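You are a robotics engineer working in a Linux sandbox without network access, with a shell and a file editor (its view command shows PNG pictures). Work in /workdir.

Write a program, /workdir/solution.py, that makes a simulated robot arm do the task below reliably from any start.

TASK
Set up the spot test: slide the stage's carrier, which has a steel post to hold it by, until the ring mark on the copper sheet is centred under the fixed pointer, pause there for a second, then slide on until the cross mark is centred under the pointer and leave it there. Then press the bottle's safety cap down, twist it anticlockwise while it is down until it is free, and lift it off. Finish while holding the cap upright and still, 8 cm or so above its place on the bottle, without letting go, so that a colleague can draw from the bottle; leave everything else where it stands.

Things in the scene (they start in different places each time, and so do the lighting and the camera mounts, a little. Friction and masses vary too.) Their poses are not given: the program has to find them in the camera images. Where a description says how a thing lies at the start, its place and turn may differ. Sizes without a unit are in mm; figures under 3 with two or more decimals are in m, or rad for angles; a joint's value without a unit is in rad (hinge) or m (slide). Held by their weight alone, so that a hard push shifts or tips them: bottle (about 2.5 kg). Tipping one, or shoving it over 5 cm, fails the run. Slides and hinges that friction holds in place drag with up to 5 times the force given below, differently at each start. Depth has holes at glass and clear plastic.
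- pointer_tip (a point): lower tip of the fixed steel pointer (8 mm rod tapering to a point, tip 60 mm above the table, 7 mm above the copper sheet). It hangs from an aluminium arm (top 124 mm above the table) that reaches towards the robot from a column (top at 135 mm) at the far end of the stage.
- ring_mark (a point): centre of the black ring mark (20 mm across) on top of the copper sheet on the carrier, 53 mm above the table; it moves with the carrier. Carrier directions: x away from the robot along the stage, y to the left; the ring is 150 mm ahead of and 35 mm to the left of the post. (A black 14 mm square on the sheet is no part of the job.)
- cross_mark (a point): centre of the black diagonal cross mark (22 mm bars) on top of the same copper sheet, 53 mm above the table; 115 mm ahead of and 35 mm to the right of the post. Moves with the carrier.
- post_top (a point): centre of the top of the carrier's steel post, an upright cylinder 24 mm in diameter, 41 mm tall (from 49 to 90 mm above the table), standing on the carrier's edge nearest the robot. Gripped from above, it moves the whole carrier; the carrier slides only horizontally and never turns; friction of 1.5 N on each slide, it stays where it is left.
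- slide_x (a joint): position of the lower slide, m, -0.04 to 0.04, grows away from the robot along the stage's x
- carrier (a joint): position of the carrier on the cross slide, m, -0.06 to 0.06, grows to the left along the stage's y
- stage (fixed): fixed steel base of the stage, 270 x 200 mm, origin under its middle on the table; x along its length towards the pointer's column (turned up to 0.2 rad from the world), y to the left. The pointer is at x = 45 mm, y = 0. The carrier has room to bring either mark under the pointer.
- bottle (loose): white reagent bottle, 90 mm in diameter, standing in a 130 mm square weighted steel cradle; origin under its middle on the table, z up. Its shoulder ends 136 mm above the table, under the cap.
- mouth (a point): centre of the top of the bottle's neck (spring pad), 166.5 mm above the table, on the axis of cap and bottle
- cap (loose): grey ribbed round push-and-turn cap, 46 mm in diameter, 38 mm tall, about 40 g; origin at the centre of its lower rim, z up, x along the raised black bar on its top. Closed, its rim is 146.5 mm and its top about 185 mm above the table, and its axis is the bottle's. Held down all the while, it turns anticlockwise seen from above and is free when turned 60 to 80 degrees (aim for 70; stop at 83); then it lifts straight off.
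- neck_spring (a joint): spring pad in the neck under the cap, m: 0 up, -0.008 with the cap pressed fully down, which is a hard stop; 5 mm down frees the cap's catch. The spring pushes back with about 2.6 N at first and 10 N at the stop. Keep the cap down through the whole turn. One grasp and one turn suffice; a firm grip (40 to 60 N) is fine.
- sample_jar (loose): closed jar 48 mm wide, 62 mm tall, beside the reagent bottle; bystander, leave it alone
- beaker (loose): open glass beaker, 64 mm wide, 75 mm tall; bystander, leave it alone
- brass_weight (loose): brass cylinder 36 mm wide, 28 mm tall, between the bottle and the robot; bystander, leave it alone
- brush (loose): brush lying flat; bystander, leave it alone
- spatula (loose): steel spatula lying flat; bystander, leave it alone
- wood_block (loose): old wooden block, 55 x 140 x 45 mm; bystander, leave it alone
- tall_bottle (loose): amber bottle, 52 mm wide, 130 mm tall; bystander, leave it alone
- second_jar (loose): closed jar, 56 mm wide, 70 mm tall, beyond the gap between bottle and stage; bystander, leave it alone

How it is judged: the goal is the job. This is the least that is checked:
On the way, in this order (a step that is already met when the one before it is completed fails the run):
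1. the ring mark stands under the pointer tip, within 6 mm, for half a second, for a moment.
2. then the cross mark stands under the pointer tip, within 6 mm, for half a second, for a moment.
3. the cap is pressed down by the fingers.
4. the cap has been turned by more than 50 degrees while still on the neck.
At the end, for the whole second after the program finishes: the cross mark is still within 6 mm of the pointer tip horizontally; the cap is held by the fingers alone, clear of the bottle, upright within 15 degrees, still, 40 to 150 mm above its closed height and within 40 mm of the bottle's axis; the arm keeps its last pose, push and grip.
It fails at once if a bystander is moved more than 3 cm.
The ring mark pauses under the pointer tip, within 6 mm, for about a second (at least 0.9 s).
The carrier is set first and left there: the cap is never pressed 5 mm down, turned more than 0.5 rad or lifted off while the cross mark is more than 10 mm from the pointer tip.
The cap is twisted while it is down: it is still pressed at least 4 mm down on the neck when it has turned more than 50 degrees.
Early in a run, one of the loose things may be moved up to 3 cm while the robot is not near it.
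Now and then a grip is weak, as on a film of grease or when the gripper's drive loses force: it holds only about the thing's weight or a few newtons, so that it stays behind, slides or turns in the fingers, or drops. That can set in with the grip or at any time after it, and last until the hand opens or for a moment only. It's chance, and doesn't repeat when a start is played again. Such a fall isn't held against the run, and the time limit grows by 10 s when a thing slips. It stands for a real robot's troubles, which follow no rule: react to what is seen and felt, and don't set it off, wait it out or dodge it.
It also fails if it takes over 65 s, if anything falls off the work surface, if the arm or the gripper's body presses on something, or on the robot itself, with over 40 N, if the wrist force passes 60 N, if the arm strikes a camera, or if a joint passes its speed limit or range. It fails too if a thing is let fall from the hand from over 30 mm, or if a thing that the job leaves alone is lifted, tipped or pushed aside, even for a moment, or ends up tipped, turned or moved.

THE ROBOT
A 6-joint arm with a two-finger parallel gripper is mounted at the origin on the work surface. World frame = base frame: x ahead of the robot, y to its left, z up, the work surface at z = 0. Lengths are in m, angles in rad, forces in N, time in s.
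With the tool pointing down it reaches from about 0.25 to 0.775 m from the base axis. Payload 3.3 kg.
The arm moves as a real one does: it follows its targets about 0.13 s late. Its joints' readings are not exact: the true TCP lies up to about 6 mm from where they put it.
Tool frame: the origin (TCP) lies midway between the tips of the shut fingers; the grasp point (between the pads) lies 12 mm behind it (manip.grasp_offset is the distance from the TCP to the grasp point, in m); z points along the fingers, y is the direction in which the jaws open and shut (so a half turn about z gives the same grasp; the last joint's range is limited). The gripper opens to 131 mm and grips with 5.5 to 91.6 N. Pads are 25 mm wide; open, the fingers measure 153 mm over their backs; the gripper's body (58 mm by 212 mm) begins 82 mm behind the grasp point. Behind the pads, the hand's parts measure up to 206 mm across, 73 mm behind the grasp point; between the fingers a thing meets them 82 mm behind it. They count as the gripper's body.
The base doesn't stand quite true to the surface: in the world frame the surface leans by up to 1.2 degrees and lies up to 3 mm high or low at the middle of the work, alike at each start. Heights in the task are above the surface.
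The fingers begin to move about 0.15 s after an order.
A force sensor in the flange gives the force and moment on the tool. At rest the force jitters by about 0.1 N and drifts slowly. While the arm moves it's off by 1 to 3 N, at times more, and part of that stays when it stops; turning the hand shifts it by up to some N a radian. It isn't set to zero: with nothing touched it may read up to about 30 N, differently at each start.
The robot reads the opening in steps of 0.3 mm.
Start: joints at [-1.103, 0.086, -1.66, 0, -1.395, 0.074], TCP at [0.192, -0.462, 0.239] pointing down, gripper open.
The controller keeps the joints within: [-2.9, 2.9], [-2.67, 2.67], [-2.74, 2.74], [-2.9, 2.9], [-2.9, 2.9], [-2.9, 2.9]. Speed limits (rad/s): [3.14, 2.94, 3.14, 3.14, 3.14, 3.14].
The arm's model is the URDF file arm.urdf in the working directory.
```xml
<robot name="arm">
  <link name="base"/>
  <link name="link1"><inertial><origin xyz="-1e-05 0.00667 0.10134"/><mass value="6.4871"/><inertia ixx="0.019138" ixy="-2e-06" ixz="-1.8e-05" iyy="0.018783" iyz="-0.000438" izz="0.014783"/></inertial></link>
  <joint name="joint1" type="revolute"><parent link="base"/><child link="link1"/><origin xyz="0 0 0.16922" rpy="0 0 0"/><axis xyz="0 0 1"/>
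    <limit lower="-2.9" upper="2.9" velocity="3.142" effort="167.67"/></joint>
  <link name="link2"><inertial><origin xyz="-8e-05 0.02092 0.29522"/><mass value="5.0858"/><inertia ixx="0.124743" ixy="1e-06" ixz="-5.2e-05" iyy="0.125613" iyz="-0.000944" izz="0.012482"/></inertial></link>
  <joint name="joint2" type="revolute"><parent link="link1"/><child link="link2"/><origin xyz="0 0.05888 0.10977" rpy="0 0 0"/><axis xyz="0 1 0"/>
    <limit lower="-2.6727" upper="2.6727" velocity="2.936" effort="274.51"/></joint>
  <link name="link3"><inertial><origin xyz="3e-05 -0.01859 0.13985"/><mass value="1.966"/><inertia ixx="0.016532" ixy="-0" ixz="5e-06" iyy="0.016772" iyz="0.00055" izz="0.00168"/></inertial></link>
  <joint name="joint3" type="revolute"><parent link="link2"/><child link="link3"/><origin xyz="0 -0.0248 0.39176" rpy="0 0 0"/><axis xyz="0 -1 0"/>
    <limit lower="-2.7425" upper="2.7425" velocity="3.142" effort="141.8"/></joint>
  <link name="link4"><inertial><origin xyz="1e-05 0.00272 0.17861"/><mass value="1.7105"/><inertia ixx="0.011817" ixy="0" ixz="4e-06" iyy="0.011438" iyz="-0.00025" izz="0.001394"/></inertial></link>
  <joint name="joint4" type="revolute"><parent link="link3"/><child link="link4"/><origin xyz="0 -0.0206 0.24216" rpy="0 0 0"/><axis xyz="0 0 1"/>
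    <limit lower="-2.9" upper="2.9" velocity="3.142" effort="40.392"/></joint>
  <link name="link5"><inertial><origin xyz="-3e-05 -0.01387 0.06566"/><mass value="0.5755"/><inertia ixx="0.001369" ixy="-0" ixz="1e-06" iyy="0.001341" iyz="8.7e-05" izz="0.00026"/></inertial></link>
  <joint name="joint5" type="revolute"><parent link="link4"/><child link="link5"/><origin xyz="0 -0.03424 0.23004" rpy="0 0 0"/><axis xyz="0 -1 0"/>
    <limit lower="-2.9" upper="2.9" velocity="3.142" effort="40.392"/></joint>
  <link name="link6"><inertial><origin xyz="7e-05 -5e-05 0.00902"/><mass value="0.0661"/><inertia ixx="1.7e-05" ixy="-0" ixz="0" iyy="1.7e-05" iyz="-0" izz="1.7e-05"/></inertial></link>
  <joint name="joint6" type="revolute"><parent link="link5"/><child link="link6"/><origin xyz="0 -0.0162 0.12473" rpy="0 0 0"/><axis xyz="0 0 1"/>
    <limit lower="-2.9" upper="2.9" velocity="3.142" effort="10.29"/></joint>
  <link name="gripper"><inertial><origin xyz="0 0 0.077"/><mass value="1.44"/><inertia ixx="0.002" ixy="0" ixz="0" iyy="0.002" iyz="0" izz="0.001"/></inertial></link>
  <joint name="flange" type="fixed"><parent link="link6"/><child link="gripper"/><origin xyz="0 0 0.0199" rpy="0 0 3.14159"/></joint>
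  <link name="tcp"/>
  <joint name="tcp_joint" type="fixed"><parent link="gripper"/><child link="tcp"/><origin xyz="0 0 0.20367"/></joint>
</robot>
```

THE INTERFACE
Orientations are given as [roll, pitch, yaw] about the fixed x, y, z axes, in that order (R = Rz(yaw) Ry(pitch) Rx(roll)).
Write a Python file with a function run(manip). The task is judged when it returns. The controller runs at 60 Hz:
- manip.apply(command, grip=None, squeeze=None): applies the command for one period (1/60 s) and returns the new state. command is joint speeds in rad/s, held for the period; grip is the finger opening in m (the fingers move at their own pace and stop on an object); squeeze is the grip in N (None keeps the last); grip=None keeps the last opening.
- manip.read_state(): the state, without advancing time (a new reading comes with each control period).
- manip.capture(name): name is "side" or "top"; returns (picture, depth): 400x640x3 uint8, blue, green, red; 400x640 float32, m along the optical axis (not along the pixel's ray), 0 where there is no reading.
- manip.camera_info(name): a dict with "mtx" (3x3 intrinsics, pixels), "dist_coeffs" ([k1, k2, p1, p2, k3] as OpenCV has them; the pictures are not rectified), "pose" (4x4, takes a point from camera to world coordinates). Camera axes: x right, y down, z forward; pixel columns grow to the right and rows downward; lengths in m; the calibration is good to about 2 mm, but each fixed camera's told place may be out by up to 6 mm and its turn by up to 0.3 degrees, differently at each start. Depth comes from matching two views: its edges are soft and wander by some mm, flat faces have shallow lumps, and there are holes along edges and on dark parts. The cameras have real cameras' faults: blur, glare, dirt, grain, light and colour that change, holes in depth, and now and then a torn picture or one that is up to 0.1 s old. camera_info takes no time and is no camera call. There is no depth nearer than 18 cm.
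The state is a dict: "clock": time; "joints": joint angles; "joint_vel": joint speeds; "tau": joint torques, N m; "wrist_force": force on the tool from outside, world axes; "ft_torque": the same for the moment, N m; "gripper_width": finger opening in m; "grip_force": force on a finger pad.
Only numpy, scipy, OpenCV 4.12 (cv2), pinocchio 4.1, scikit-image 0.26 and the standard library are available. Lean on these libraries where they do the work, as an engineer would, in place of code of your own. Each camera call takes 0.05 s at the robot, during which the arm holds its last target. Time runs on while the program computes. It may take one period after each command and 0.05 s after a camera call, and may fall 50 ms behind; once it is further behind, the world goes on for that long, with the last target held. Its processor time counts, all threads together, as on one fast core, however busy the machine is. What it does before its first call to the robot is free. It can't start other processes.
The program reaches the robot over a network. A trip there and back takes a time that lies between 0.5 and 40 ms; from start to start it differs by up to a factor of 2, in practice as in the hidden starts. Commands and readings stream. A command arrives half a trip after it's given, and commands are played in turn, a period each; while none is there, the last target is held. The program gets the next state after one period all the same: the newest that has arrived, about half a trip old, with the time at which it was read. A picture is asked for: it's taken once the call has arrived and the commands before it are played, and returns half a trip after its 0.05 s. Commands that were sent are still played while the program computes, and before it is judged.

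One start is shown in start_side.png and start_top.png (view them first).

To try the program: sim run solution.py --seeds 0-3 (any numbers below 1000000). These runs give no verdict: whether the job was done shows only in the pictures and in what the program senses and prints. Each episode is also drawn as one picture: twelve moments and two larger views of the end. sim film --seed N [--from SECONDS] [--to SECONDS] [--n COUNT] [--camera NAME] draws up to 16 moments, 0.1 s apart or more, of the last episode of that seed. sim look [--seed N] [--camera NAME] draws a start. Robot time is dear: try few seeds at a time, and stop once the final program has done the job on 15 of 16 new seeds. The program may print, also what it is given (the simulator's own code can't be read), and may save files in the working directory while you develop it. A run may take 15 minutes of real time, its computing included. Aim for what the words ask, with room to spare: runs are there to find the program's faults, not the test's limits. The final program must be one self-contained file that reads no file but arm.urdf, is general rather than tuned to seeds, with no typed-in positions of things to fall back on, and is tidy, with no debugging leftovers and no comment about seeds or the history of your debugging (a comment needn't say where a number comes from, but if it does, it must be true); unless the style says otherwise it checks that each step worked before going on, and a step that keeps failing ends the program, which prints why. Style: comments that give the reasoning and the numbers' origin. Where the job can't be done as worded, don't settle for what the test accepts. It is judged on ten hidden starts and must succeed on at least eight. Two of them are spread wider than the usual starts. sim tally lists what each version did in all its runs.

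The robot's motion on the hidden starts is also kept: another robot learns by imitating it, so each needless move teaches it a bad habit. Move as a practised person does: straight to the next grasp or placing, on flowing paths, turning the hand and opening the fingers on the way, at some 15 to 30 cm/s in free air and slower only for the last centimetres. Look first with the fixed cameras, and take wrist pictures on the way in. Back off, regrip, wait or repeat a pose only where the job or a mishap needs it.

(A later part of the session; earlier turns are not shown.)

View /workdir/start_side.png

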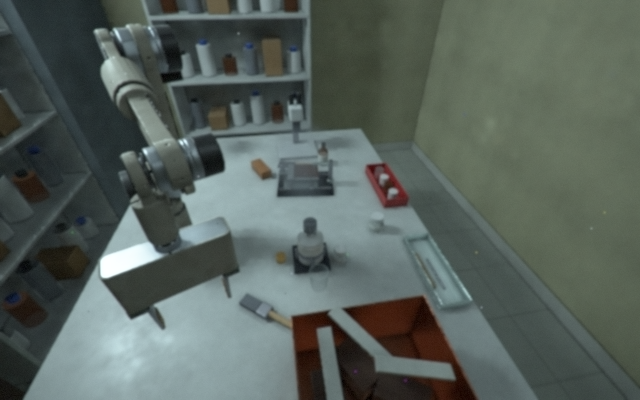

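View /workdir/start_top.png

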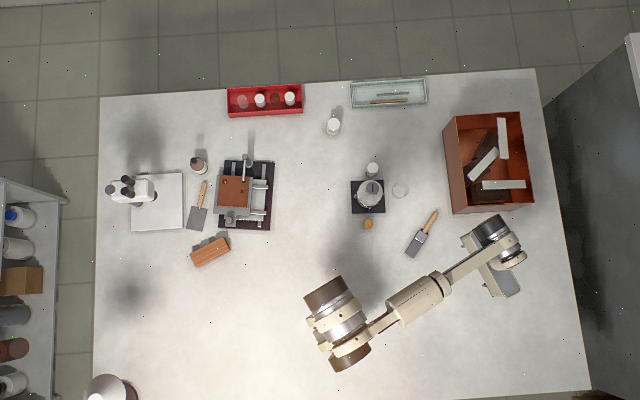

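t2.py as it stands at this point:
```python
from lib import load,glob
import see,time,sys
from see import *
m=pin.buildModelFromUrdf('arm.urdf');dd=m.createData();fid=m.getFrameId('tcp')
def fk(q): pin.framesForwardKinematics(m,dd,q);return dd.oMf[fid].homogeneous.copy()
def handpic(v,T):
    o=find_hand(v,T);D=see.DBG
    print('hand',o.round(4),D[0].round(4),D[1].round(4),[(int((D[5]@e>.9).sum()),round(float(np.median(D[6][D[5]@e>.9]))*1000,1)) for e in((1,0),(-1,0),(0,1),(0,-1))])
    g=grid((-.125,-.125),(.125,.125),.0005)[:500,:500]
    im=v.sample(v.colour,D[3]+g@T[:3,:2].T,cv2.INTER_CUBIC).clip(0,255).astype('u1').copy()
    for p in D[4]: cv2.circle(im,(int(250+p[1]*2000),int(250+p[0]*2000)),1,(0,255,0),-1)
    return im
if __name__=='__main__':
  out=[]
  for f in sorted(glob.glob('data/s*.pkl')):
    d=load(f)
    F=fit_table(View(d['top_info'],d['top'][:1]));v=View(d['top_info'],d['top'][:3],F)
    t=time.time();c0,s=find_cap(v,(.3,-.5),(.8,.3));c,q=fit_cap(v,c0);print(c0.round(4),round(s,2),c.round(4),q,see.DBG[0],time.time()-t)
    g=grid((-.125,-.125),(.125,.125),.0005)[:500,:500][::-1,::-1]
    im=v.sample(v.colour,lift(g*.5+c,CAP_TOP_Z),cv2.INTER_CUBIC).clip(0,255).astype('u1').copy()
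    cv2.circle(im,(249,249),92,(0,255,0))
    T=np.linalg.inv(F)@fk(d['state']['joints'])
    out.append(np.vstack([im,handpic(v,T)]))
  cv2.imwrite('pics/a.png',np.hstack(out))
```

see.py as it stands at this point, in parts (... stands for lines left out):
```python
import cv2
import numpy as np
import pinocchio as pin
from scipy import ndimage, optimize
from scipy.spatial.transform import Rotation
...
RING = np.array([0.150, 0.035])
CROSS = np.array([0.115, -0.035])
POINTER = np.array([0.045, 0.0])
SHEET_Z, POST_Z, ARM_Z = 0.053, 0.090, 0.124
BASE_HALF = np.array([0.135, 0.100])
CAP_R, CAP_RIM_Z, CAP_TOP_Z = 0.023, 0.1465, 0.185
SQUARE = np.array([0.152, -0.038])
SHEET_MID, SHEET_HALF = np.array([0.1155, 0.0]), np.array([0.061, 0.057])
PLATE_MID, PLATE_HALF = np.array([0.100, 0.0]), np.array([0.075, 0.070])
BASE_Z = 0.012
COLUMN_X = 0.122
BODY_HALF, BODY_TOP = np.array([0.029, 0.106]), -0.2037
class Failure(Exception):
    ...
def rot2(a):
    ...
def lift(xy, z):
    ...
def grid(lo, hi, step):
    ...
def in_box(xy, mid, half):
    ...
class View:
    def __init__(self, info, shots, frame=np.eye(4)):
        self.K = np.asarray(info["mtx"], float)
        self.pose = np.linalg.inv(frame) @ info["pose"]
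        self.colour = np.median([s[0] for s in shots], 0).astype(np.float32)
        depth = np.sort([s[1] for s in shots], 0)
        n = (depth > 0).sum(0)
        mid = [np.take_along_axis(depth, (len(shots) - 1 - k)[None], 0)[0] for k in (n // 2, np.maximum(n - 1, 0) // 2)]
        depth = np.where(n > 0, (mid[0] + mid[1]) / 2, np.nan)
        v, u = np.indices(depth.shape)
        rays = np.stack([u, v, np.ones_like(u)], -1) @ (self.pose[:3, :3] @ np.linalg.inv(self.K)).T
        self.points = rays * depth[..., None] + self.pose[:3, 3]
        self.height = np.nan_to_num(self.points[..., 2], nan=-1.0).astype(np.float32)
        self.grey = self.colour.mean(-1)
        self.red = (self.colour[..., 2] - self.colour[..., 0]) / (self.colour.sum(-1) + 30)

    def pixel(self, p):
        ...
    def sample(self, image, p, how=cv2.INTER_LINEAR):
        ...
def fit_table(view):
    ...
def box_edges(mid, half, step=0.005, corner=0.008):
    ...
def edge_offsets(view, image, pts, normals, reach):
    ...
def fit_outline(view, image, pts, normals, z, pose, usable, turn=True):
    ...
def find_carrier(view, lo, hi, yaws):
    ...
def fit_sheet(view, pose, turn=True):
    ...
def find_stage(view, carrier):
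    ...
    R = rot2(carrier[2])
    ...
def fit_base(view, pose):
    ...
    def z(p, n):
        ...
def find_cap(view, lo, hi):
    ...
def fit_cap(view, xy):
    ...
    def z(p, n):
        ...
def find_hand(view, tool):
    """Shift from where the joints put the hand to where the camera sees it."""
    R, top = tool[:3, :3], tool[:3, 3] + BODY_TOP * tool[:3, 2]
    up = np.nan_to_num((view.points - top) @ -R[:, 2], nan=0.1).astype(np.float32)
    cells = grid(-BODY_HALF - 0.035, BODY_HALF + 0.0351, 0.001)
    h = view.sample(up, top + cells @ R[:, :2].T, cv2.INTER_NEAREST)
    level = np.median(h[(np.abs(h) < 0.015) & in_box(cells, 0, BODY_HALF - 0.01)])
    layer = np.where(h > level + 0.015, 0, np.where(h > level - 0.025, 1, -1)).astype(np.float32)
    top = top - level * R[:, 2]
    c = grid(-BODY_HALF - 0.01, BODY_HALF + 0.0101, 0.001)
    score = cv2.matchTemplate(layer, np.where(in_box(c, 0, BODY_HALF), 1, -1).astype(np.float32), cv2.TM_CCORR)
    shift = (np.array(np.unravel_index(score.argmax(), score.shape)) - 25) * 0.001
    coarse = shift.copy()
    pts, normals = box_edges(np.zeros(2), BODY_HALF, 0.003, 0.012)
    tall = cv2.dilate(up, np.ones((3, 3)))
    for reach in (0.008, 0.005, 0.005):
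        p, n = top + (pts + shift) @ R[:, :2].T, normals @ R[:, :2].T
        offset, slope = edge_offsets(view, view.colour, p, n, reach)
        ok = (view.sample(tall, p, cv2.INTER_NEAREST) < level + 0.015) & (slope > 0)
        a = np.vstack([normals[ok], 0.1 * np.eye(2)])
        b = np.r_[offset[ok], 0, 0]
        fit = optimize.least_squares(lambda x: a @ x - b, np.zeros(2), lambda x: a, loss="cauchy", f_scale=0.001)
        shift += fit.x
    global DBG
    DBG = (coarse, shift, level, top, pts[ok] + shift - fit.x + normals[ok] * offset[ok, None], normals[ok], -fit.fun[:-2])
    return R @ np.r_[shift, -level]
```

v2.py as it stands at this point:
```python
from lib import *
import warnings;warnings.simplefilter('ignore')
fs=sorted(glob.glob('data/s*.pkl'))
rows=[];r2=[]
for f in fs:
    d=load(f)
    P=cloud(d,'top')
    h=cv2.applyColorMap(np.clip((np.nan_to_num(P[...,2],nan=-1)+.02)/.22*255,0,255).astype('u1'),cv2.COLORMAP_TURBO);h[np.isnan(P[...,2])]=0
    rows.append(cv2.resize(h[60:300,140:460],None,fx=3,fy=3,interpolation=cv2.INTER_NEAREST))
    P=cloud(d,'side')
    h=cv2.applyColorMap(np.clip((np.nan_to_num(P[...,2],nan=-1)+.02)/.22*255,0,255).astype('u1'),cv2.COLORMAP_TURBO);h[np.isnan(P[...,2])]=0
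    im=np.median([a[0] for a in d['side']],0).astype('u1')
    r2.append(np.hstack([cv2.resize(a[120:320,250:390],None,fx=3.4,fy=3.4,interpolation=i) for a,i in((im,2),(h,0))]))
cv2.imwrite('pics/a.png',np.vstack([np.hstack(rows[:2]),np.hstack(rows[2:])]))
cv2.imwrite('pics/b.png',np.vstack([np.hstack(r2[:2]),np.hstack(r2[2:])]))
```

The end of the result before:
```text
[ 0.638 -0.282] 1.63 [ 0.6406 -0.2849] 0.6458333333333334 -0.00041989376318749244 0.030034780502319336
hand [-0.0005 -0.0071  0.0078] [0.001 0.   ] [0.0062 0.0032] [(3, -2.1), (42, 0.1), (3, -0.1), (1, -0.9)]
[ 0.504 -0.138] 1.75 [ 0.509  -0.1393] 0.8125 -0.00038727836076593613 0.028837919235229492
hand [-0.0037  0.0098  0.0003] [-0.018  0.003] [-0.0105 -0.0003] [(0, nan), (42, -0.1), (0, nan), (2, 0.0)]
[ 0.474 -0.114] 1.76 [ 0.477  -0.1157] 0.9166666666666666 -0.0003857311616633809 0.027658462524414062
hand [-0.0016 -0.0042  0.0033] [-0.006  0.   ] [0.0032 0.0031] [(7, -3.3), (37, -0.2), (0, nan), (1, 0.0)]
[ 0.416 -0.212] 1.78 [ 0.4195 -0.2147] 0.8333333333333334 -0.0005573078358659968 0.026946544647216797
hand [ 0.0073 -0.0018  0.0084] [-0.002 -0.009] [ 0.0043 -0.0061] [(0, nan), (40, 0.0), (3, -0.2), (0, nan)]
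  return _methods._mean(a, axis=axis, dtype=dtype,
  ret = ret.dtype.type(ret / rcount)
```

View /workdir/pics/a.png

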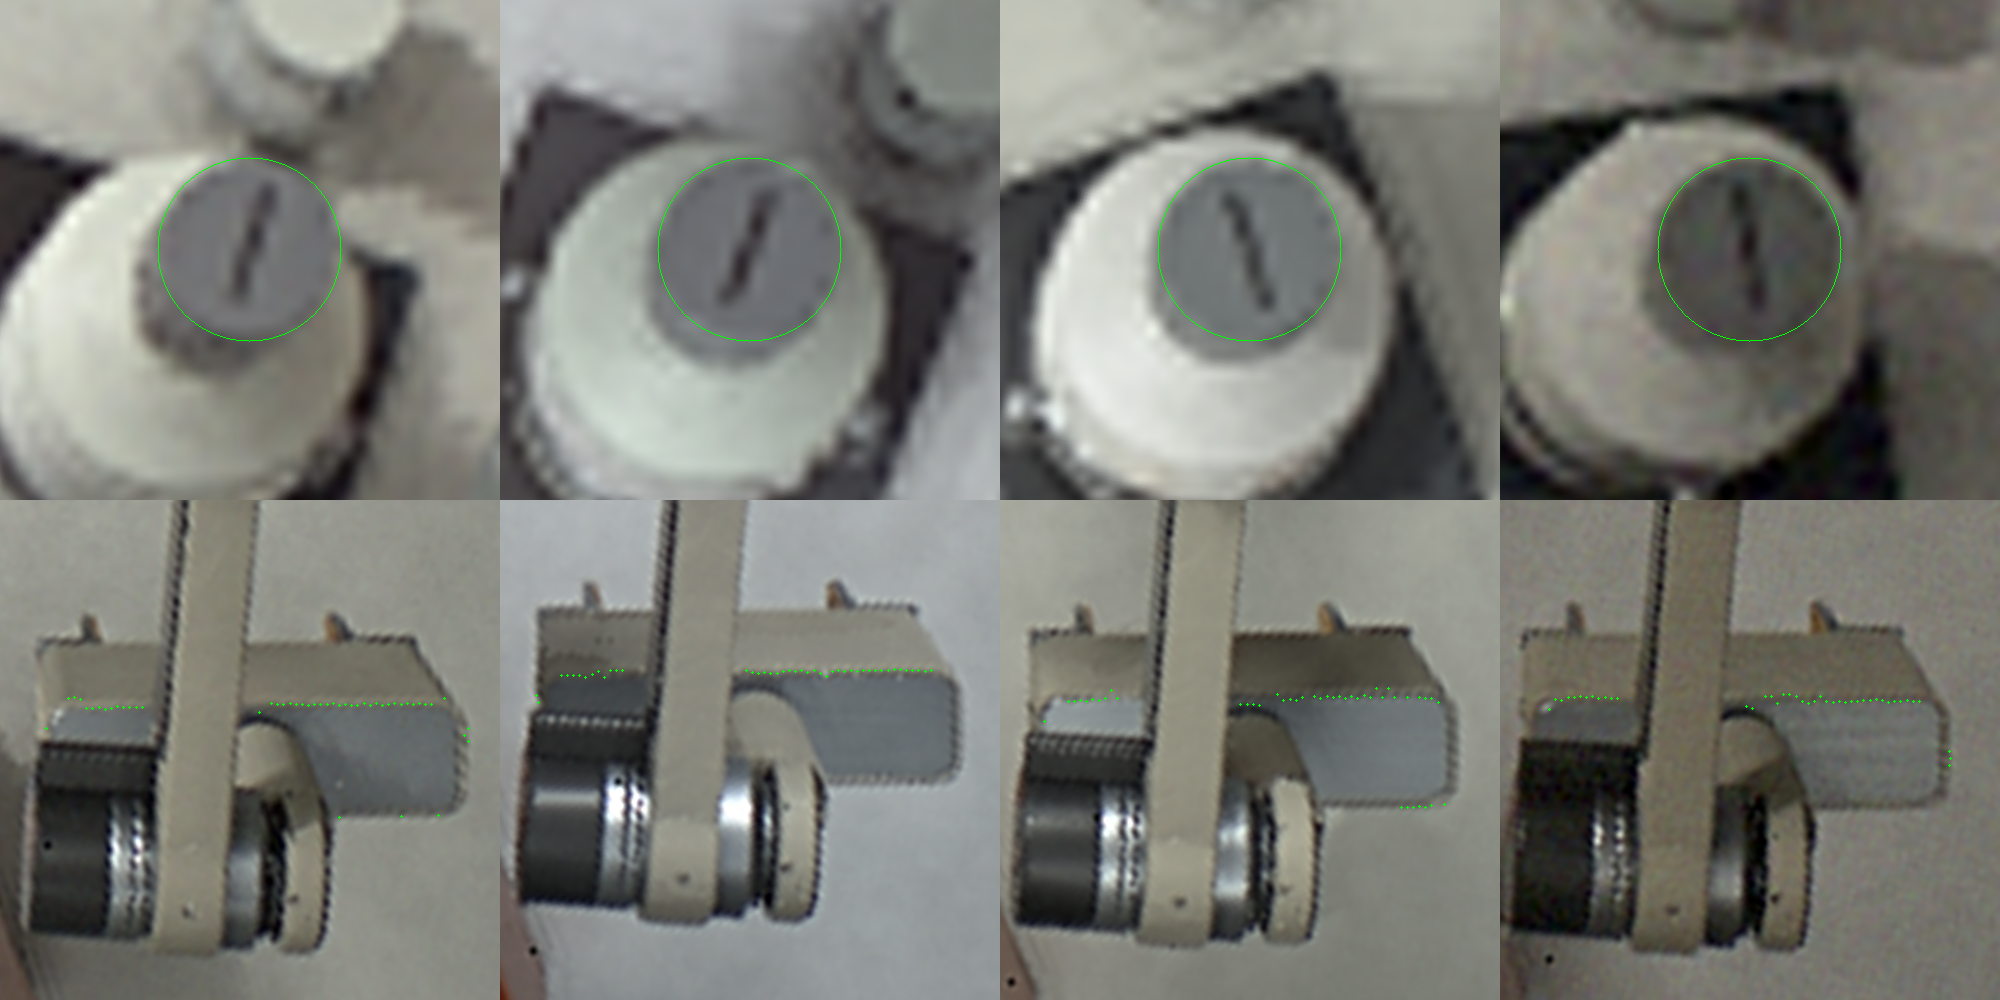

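```bash
cd /workdir; python3 - <<'E'
s=open('see.py').read()
s=s.replace("nan=0.1).astype","nan=-1.0).astype")
s=s.replace("np.where(h > level + 0.015, 0,","np.where((h > level + 0.015) | (h == -1), 0,")
s=s.replace("    pts, normals = box_edges(np.zeros(2), BODY_HALF, 0.003, 0.012)\n","""    pts, normals = box_edges(np.zeros(2), BODY_HALF, 0.003, 0.012)
    facing = normals @ R[:, :2].T @ (view.pose[:3, 3] - top) > 0
    pts = pts - normals * np.where(facing, 0.003, 0.001)[:, None]
""")
open('see.py','w').write(s)
E
python3 t2.py 2>/dev/null
cat see.py > exp1.py; cat >> exp1.py <<'E'

import pickle, time
DT=1/60
class Arm:
    def __init__(s,m):
        s.m=m;s.model=pin.buildModelFromUrdf('arm.urdf');s.data=s.model.createData();s.fid=s.model.getFrameId('tcp')
        s.st=m.read_state();s.q=np.array(s.st['joints']);T=s.fk(s.q);s.p=T[:3,3].copy();s.R=T[:3,:3].copy();s.log=[];s.tag='';s.pics=[]
        s.grip=None;s.sq=None
    def fk(s,q):
        pin.framesForwardKinematics(s.model,s.data,q);return s.data.oMf[s.fid].homogeneous.copy()
    def step(s,p=None,R=None):
        if p is not None:s.p=np.array(p)
        if R is not None:s.R=R
        q=s.q.copy()
        for i in range(2):
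            T=s.fk(q);J=pin.computeFrameJacobian(s.model,s.data,q,s.fid,pin.LOCAL_WORLD_ALIGNED)
            q+=np.linalg.solve(J,np.r_[s.p-T[:3,3],pin.log3(s.R@T[:3,:3].T)])
        v=np.clip((q-s.q)/DT,-2.4,2.4);s.q+=v*DT
        s.st=s.m.apply(v,s.grip,s.sq)
        s.log.append(dict(s.st,tag=s.tag,p=s.p.copy(),R=s.R.copy(),qc=s.q.copy(),T=s.fk(s.st['joints'])))
    def wait(s,t):
        for i in range(int(t*60)):s.step()
    def go(s,pts,R,T):
        from scipy.special import comb
        pts=np.array([s.p]+list(pts));n=len(pts)-1;R0=s.R;w=pin.log3(R@R0.T)
        N=int(T*60)
        for i in range(1,N+1):
            t=i/N;u=t**3*(10-15*t+6*t*t)
            s.step(sum(comb(n,k)*u**k*(1-u)**(n-k)*pts[k] for k in range(n+1)),pin.exp3(w*min(1,u/1))@R0)
    def snap(s):
        s.pics.append(dict(tag=s.tag,state=s.st,top=[s.m.capture('top') for i in range(3)],side=[s.m.capture('side') for i in range(2)],top_info=s.m.camera_info('top'),side_info=s.m.camera_info('side')))
        return s.pics[-1]
def down(yaw,tilt=0): return Rotation.from_euler('ZYX',[yaw,-tilt,np.pi]).as_matrix()
def run(m):
    a=Arm(m)
    try: job(m,a)
    finally: pickle.dump((a.log,a.pics),open(f'data/e{int(time.time())}.pkl','wb'))
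def job(m,a):
    a.tag='start';d=a.snap();info=d['top_info']
    F=fit_table(View(info,d['top'][:1]));v=View(info,d['top'],F);Fi=np.linalg.inv(F)
    c,_=find_carrier(v,(.3,-.3),(.65,.5),np.arange(-1,1.01,.08));c,_=fit_sheet(v,c)
    b,_=fit_base(v,find_stage(v,c)[0]);cap,_=fit_cap(v,find_cap(v,(.3,-.5),(.8,.3))[0])
    off=find_hand(v,Fi@a.fk(a.st['joints']));print('off',off,c,b,cap)
    W=lambda xy,z:F[:3,:3]@(np.r_[xy,z]-off)+F[:3,3]
    tilt=.25
    R=F[:3,:3]@down(b[2],tilt);tip=lambda xy,z,R:W(xy,z)+R[:,2]*.0115
    a.grip=.07;a.tag='reach'
    g=tip(c[:2],.077,R)
    a.go([g+[0,0,.2],g+[0,0,.1],g],R,4);a.wait(.4);a.snap()
    a.tag='close';a.grip=0;a.sq=30;a.wait(1.2);d=a.snap()
    for mark,tag in((RING,'ring'),(CROSS,'cross')):
        v=View(info,d['top'],F);c,q=fit_sheet(v,c);print(c,q,find_hand(v,Fi@a.fk(a.st['joints'])))
        goal=b[:2]+rot2(b[2])@(POINTER-mark);a.tag=tag
        a.go([a.p+F[:3,:2]@(goal-c[:2])],R,1.2);a.wait(.6);d=a.snap();a.wait(.4);c[:2]=goal;print('goal',goal)
    v=View(info,d['top'],F);c,q=fit_sheet(v,c);print(c,q,find_hand(v,Fi@a.fk(a.st['joints'])))
    cap,_=fit_cap(v,find_cap(v,(.3,-.5),(.8,.3))[0]);off=find_hand(v,Fi@a.fk(a.st['joints']));print(cap)
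    a.tag='open';a.grip=.08;a.wait(.6)
    yaw=np.arctan2(cap[1],cap[0])-.6
    R=F[:3,:3]@down(yaw);g=tip(cap,.171,R);a.tag='tocap'
    a.go([a.p+[0,0,.15],a.p+[0,0,.25],g+[0,0,.14],g+[0,0,.08],g],R,3.5);a.wait(.4);d=a.snap()
    print(find_hand(View(info,d['top'],F),Fi@a.fk(a.st['joints'])))
    a.tag='soft';a.grip=0;a.sq=5.5;a.wait(1.2)
    a.tag='firm';a.sq=50;a.wait(.6)
    a.tag='press';a.go([a.p-F[:3,2]*.007],R,1);a.wait(.4)
    a.tag='twist';a.go([a.p],F[:3,:3]@down(yaw+1.22),2);a.wait(.4);a.snap()
    a.tag='lift';a.go([a.p+F[:3,2]*.087],a.R,2.5);a.wait(.4);a.snap()
E
sim run exp1.py --seeds 1
```

```text
[ 0.638 -0.282] 1.63 [ 0.6406 -0.2849] 0.6458333333333334 -0.00041989376318749244 0.030244827270507812
hand [ 0.0007 -0.0041  0.0079] [0.001 0.   ] [0.0039 0.0009] [(17, 1.2), (42, 0.8), (11, 2.5), (1, 0.0)]
[ 0.504 -0.138] 1.75 [ 0.509  -0.1393] 0.8125 -0.00038727836076593613 0.026112794876098633
hand [-0.0047  0.0122  0.0004] [-0.018  0.003] [-0.0131 -0.0004] [(17, 2.5), (43, 0.5), (11, -0.0), (2, 3.5)]
[ 0.474 -0.114] 1.76 [ 0.477  -0.1157] 0.9166666666666666 -0.0003857311616633809 0.02664804458618164
hand [ 0.0016 -0.0001  0.0033] [-0.006  0.   ] [ 0.0006 -0.0015] [(18, 0.5), (37, 0.5), (11, -0.3), (2, -1.4)]
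[ 0.416 -0.212] 1.78 [ 0.4195 -0.2147] 0.8333333333333334 -0.0005573078358659968 0.02708888053894043
hand [0.0057 0.0004 0.0084] [-0.002 -0.009] [ 0.0017 -0.0055] [(19, 0.5), (41, 0.0), (11, -0.1), (0, nan)]
seed 1: stopped at 25.85 s: the program stopped with an error, or used up its computing time (25.85 s, 0.62 s of it while the program computed)
  peaks (forces smoothed over 0.04 s; joint_speed as a share of its limit): {'wrist_N': 22.25, 'joint_speed': 0.4}
  printed:
    Traceback (most recent call last):
      File "/workdir/exp1.py", line 277, in run
        finally: pickle.dump((a.log,a.pics),open(f'data/e{int(time.time())}.pkl','wb'))
                 ~~~~~~~~~~~^^^^^^^^^^^^^^^^^^^^^^^^^^^^^^^^^^^^^^^^^^^^^^^^^^^^^^^^^^^
    OSError: [Errno 27] File too large
    off [-0.00468759  0.01219444  0.00037719] [0.42764818 0.12426179 0.34254697] [0.52823583 0.14764259 0.34244008] [ 0.50897609 -0.13929481]
    [0.42775416 0.12322977 0.34141812] 0.92 [-0.00402218  0.01010801  0.00263081]
    goal [0.44108486 0.07941717]
    [0.44308289 0.07926374 0.34194217] 0.91 [-0.00099964  0.01102667  0.00215853]
    goal [0.45054764 0.15710537]
    [0.44798765 0.15429505 0.33979419] 0.85 [-0.00230173  0.00317508  0.00510063]
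    [ 0.50893128 -0.13905849]
    [-0.00822938  0.00942875  0.00137264]
seed 1 drawn, picture: /workdir/pics/film_5_1.png
1 run
```

View /workdir/pics/film_5_1.png

```bash
cd /workdir; ls -la data
```

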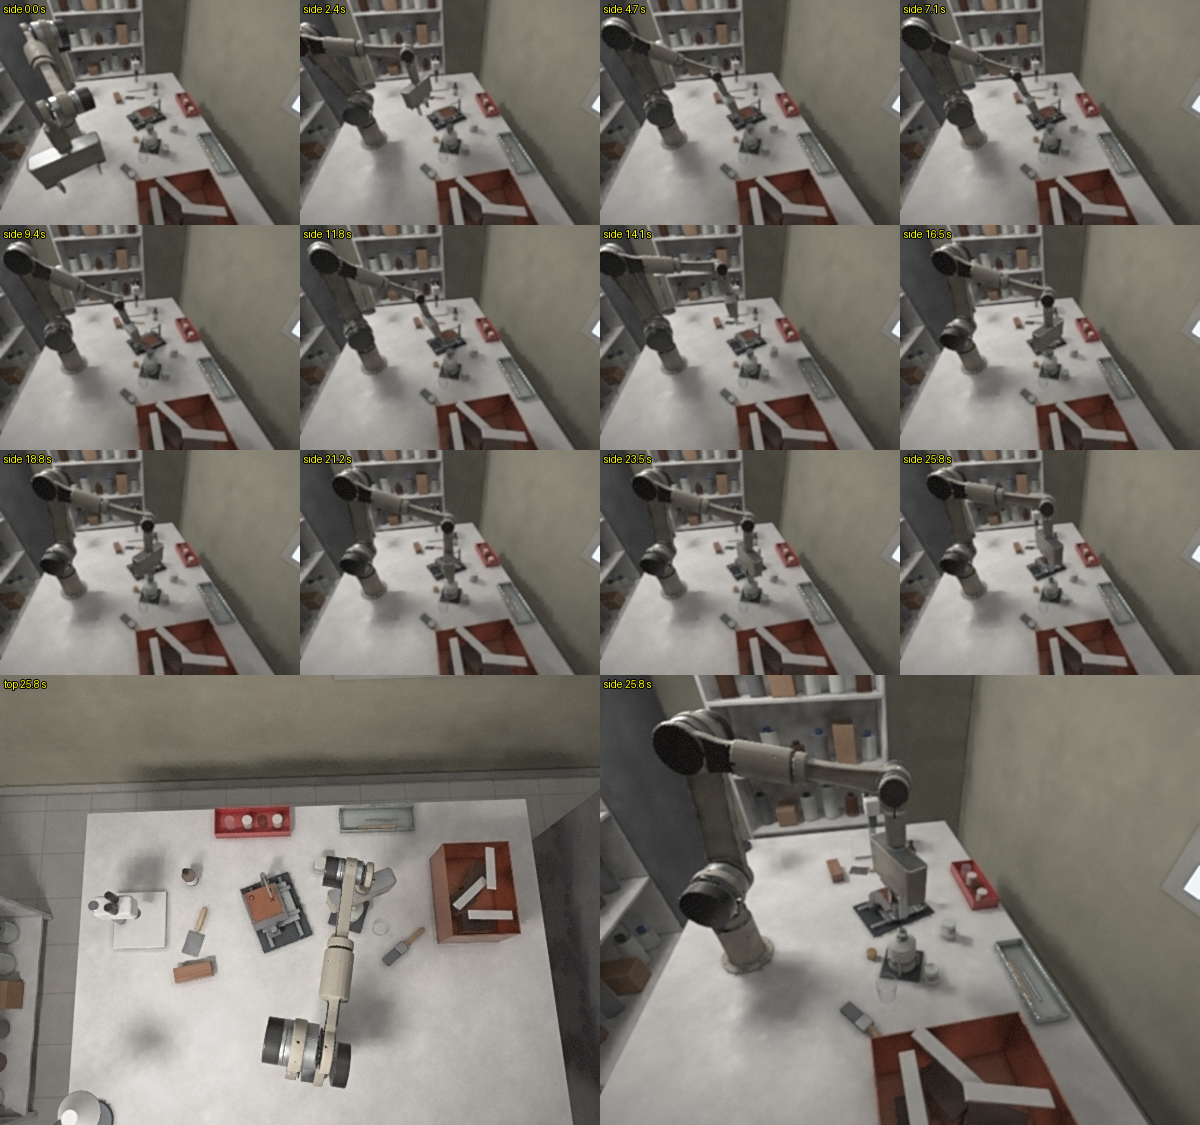

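```text
total 149560
drwxr-xr-x 2 agent agent     4096 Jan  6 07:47 .
drwxr-xr-x 4 agent agent     4096 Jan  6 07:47 ..
-rw-r--r-- 1 agent agent 67108864 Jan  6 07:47 e1799221679.pkl
-rw-r--r-- 1 agent agent 21506568 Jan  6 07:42 s0_67853.pkl
-rw-r--r-- 1 agent agent 21506568 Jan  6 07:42 s1_68293.pkl
-rw-r--r-- 1 agent agent 21506568 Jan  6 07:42 s2_68459.pkl
-rw-r--r-- 1 agent agent 21506568 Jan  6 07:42 s3_68567.pkl
```

```bash
cd /workdir; cat > plot.py <<'E'
import cv2,numpy as np
def plot(t,panels,tags=None,W=1800,H=210,fn='pics/a.png'):
    ims=[]
    for name,y in panels:
        y=np.asarray(y,float).reshape(len(t),-1);im=np.full((H,W,3),255,'u1')
        lo,hi=np.nanmin(y),np.nanmax(y);hi+=1e-9;pad=(hi-lo)*.05;lo-=pad;hi+=pad
        X=60+(t-t[0])/(t[-1]-t[0])*(W-70)
        st=10**np.floor(np.log10((hi-lo)/2));st*=2 if (hi-lo)/st>9 else 1
        for g in np.arange(np.ceil(lo/st)*st,hi,st):
            Y=int((hi-g)/(hi-lo)*H);cv2.line(im,(60,Y),(W,Y),(225,)*3);cv2.putText(im,'%.3g'%round(g,6),(2,Y+4),0,.4,0)
        for g in np.arange(np.ceil(t[0]),t[-1],1):
            x=int(np.interp(g,t,X));cv2.line(im,(x,0),(x,H),(235,)*3);cv2.putText(im,'%d'%g,(x,H-3),0,.35,0)
        if tags is not None:
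            for i in range(len(t)):
                if i==0 or tags[i]!=tags[i-1]: cv2.line(im,(int(X[i]),0),(int(X[i]),H),(160,)*3);cv2.putText(im,tags[i][:9],(int(X[i])+2,26+10*(i%2)),0,.38,(90,90,90))
        for k,c in zip(range(y.shape[1]),((0,0,220),(0,160,0),(220,0,0),(0,0,0),(200,0,200),(0,180,180))):
            cv2.polylines(im,[np.c_[X,(hi-y[:,k])/(hi-lo)*H].astype('i4')],False,c,1,cv2.LINE_AA)
        cv2.putText(im,name,(65,12),0,.5,0);cv2.line(im,(0,H-1),(W,H-1),0);ims.append(im)
    cv2.imwrite(fn,np.vstack(ims))
def show(log,t0=0,t1=99,fn='pics/a.png'):
    import pinocchio as pin
    log=[l for l in log if t0<=l['clock']<=t1]
    g=lambda k:np.array([l[k] for l in log]);t=g('clock');T=g('T');f=g('wrist_force');m=g('ft_torque')
    plot(t,[('force',f-f[0]),('torque',m-m[0]),('width mm / grip N',np.c_[g('gripper_width')*1000,g('grip_force')]),('cmd - meas mm (clip 4)',((g('p')-T[:,:3,3])*1000).clip(-4,4)),('pos mm',(T[:,:3,3]-T[0,:3,3])*1000),('speed cm/s, turn 10deg/s',np.c_[np.linalg.norm(np.gradient(T[:,:3,3],t+np.arange(len(t))*1e-6,axis=0),axis=1).clip(0,.6)*100,np.abs(g('joint_vel')).max(1)*5.73])],g('tag'),fn=fn)
E
cat > sal.py <<'E'
import pickle,glob
from plot import *
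u=pickle._Unpickler(open(glob.glob('data/e17*.pkl')[0],'rb'))
try:u.load()
except Exception as e:print(repr(e))
log=u.metastack[0][0];pics=[x for s in u.metastack for x in s if isinstance(x,dict) and 'top_info' in x]
print(len(log),[p['tag'] for p in pics])
pickle.dump((log,pics),open('data/first.pkl','wb'))
show(log,4.5,13.5);show(log,16,30,'pics/b.png')
print(np.diff([l['clock'] for l in log])[:40].round(4))
E
python3 sal.py
```

View /workdir/pics/a.png

View /workdir/pics/b.png

```text
EOFError()
1380 ['start', 'reach', 'close', 'ring', 'cross', 'tocap', 'twist']
[0.0167 0.0166 0.0167 0.0167 0.0166 0.0167 0.0167 0.0166 0.0167 0.0167
 0.0166 0.0167 0.0167 0.0166 0.0167 0.0167 0.0166 0.0167 0.0167 0.0166
 0.0167 0.0167 0.0166 0.0167 0.0167 0.0166 0.0167 0.0167 0.0166 0.0167
 0.0167 0.0166 0.0167 0.0167 0.0166 0.0167 0.0167 0.0166 0.0167 0.0167]
```

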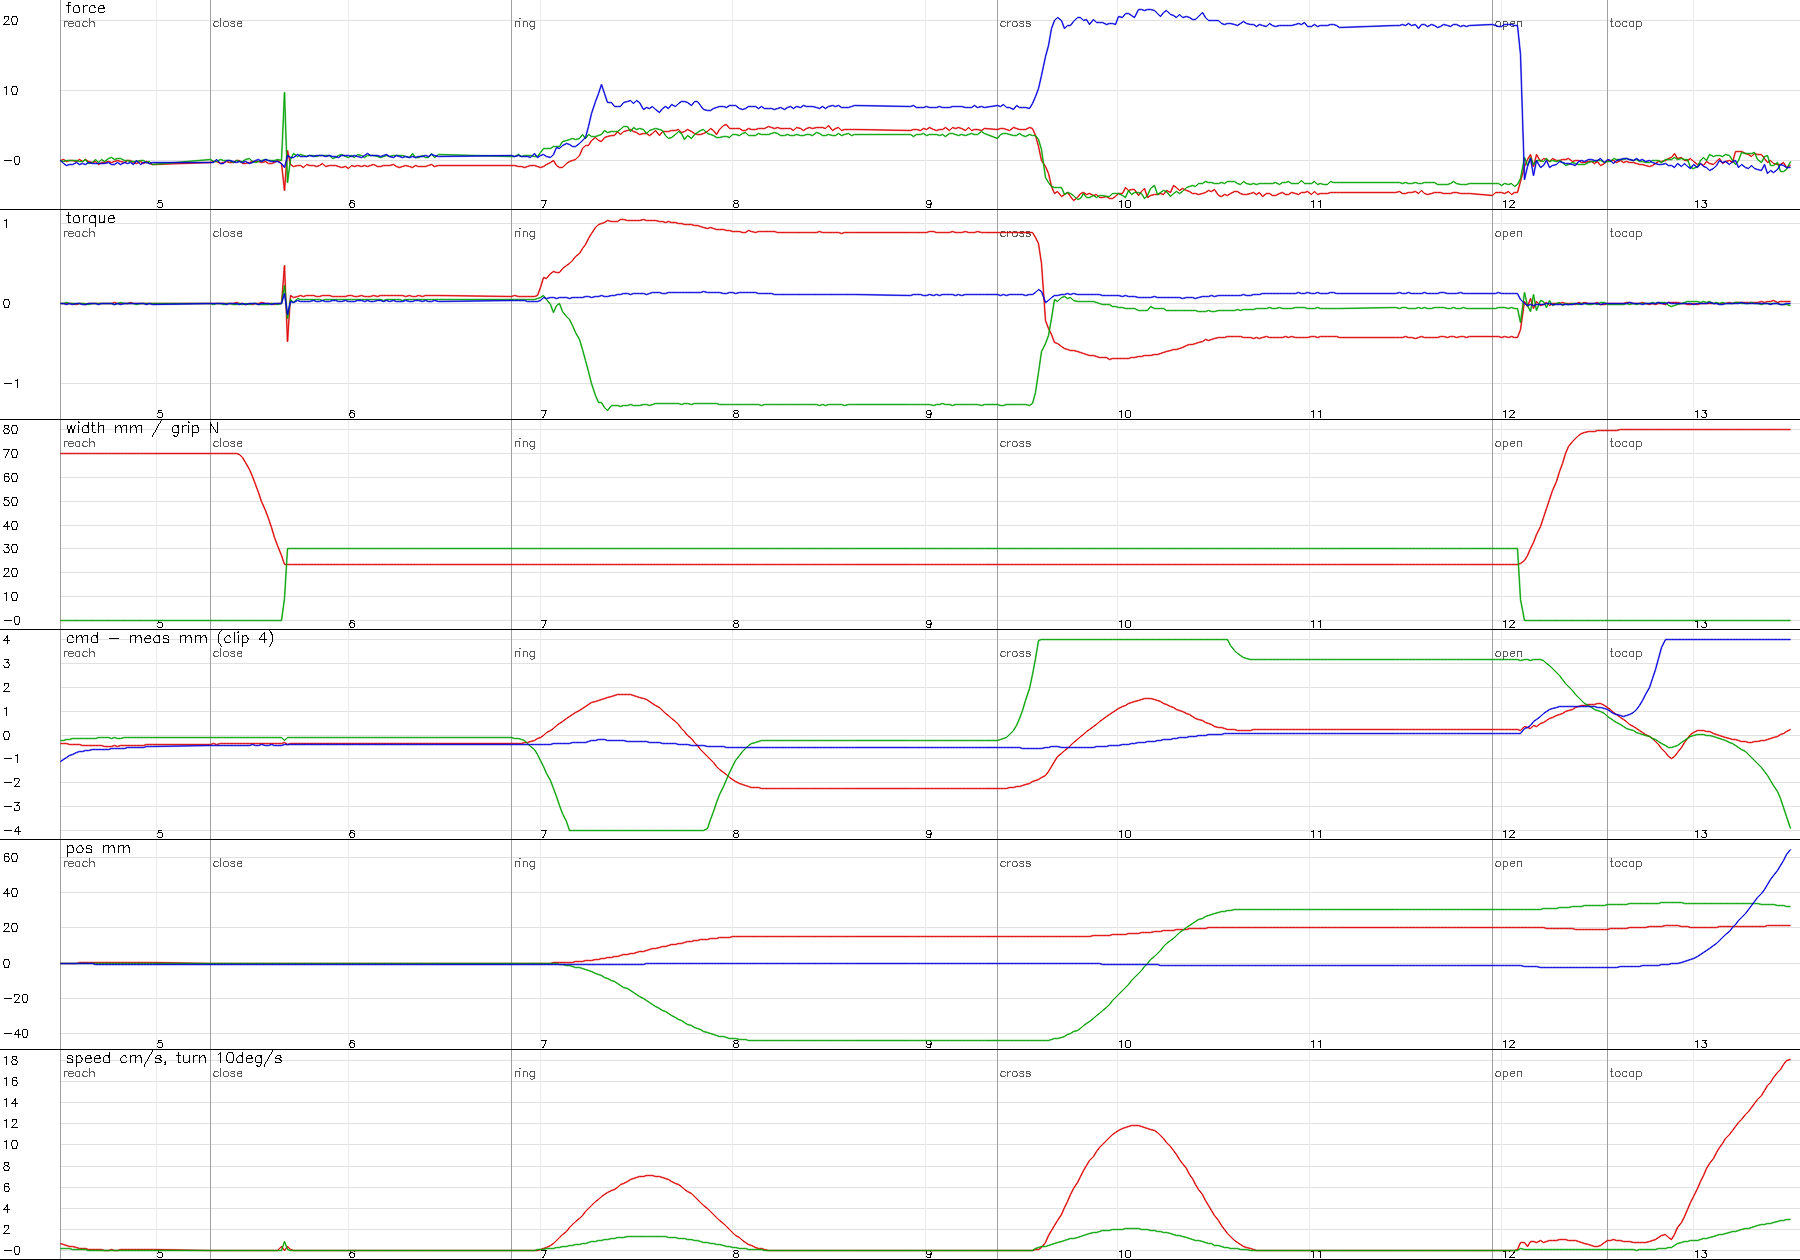

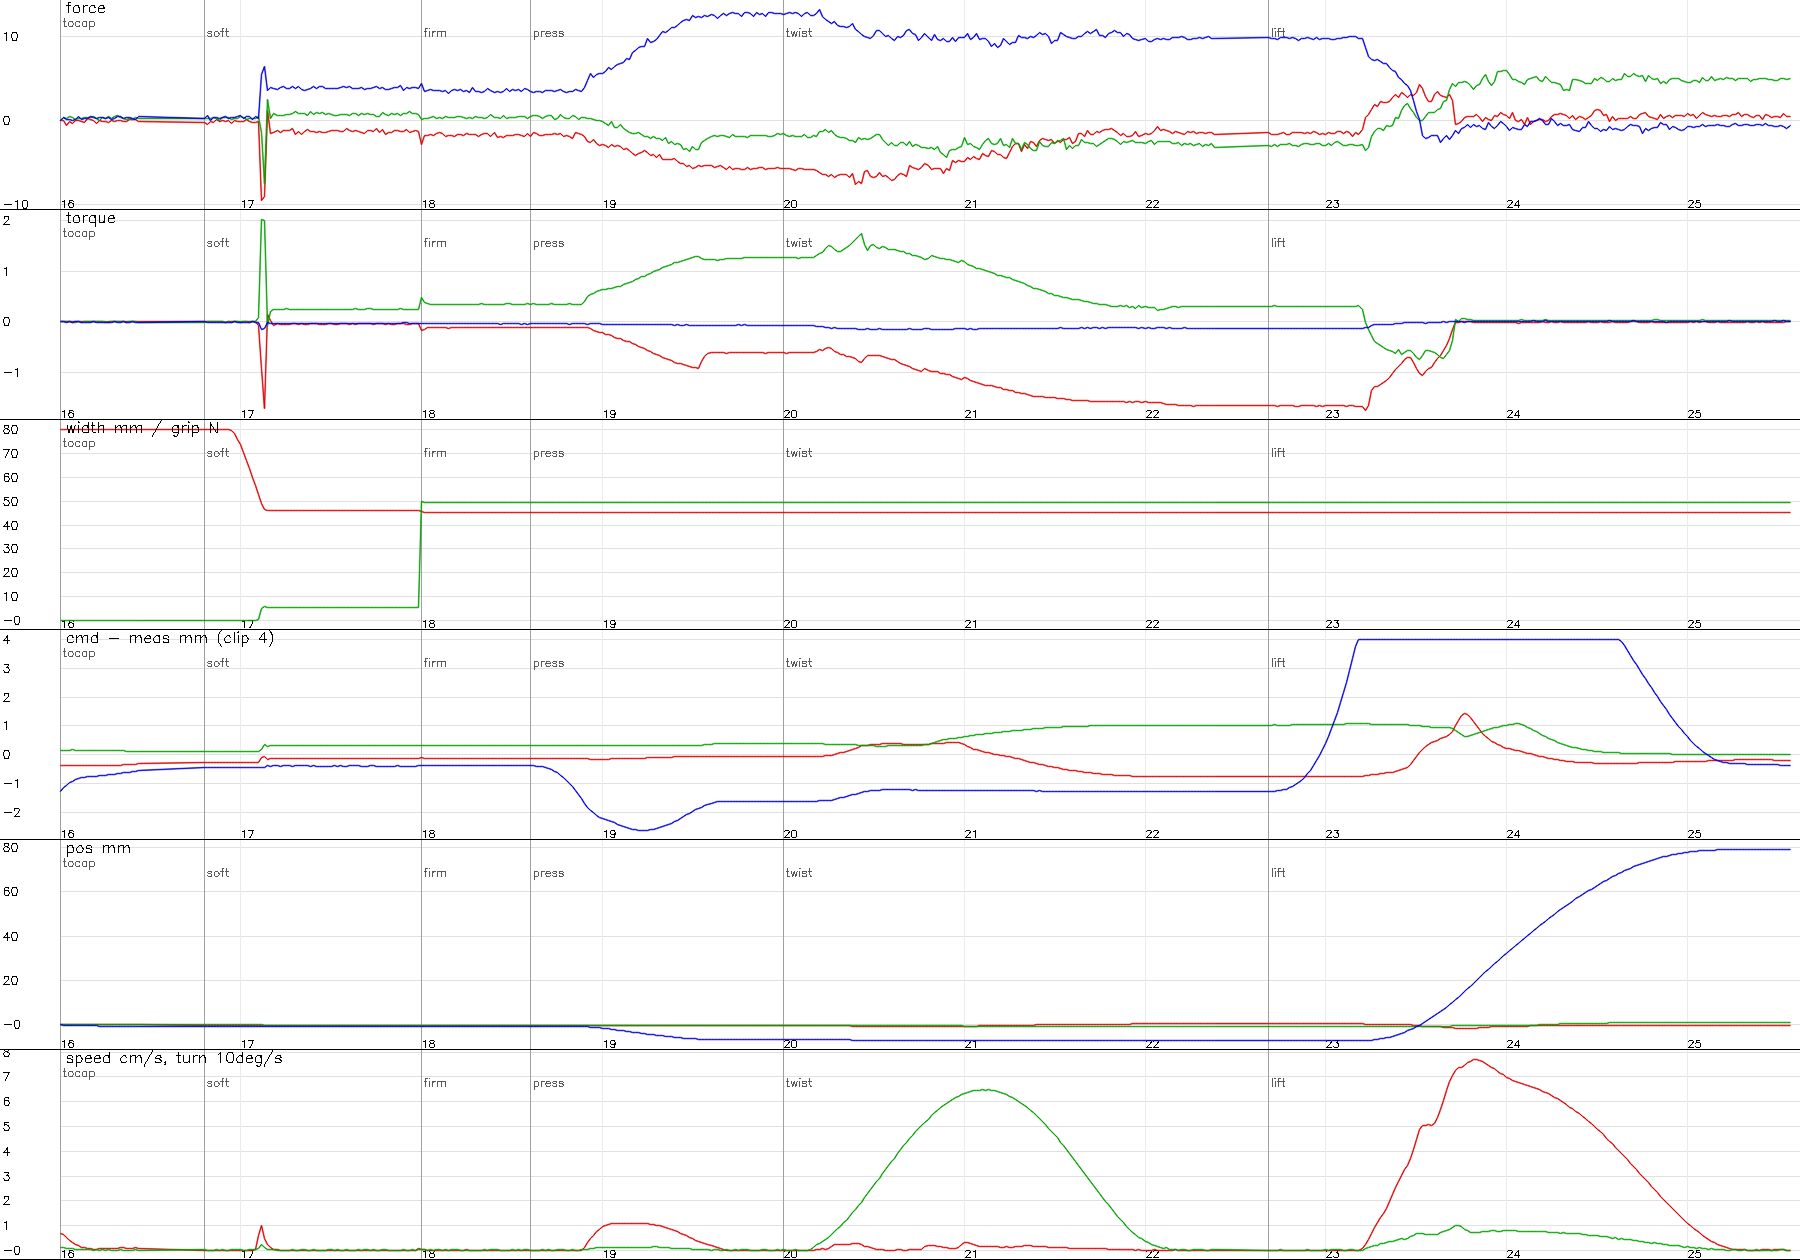

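```bash
cd /workdir; rm data/e17*; cat > t3.py <<'E'
from t2 import *
log,pics=load('data/first.pkl')
F=fit_table(View(pics[0]['top_info'],pics[0]['top'][:1]))
out=[]
for d in pics[2:]:
    v=View(d['top_info'],d['top'],F);T=np.linalg.inv(F)@fk(d['state']['joints'])
    u=v.pixel(T[:3,3]).astype(int);s=View(d['side_info'],d['side'],F);w=s.pixel(T[:3,3]).astype(int)
    out.append(cv2.resize(np.vstack([handpic(v,T),cv2.resize(v.colour[u[1]-70:u[1]+55,u[0]-62:u[0]+63],(500,500),interpolation=2).clip(0,255).astype('u1'),cv2.resize(s.colour[w[1]-70:w[1]+55,w[0]-62:w[0]+63],(500,500),interpolation=2).clip(0,255).astype('u1')]),None,fx=.8,fy=.8))
cv2.imwrite('pics/a.png',np.hstack(out))
E
python3 t3.py 2>/dev/null
```

View /workdir/pics/a.png

```text
hand [-0.004   0.0101  0.0026] [ 0.003 -0.008] [ 0.0003 -0.0109] [(25, 3.6), (23, 0.4), (11, 0.0), (0, nan)]
hand [-0.001   0.011   0.0022] [ 0.004 -0.008] [ 0.0032 -0.0107] [(16, 0.5), (20, 3.5), (11, 0.1), (0, nan)]
hand [-0.0023  0.0032  0.0051] [ 0.002 -0.008] [ 0.0001 -0.0038] [(25, 3.6), (26, 0.4), (10, 0.0), (0, nan)]
hand [-0.0082  0.0094  0.0014] [-0.014  0.   ] [-0.0125  0.0002] [(24, 2.4), (31, -0.2), (11, -0.1), (0, nan)]
hand [-0.0036  0.0108  0.0019] [-0.003 -0.01 ] [ 0.0004 -0.0114] [(17, -0.0), (30, 0.0), (11, 0.9), (10, 2.1)]
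```

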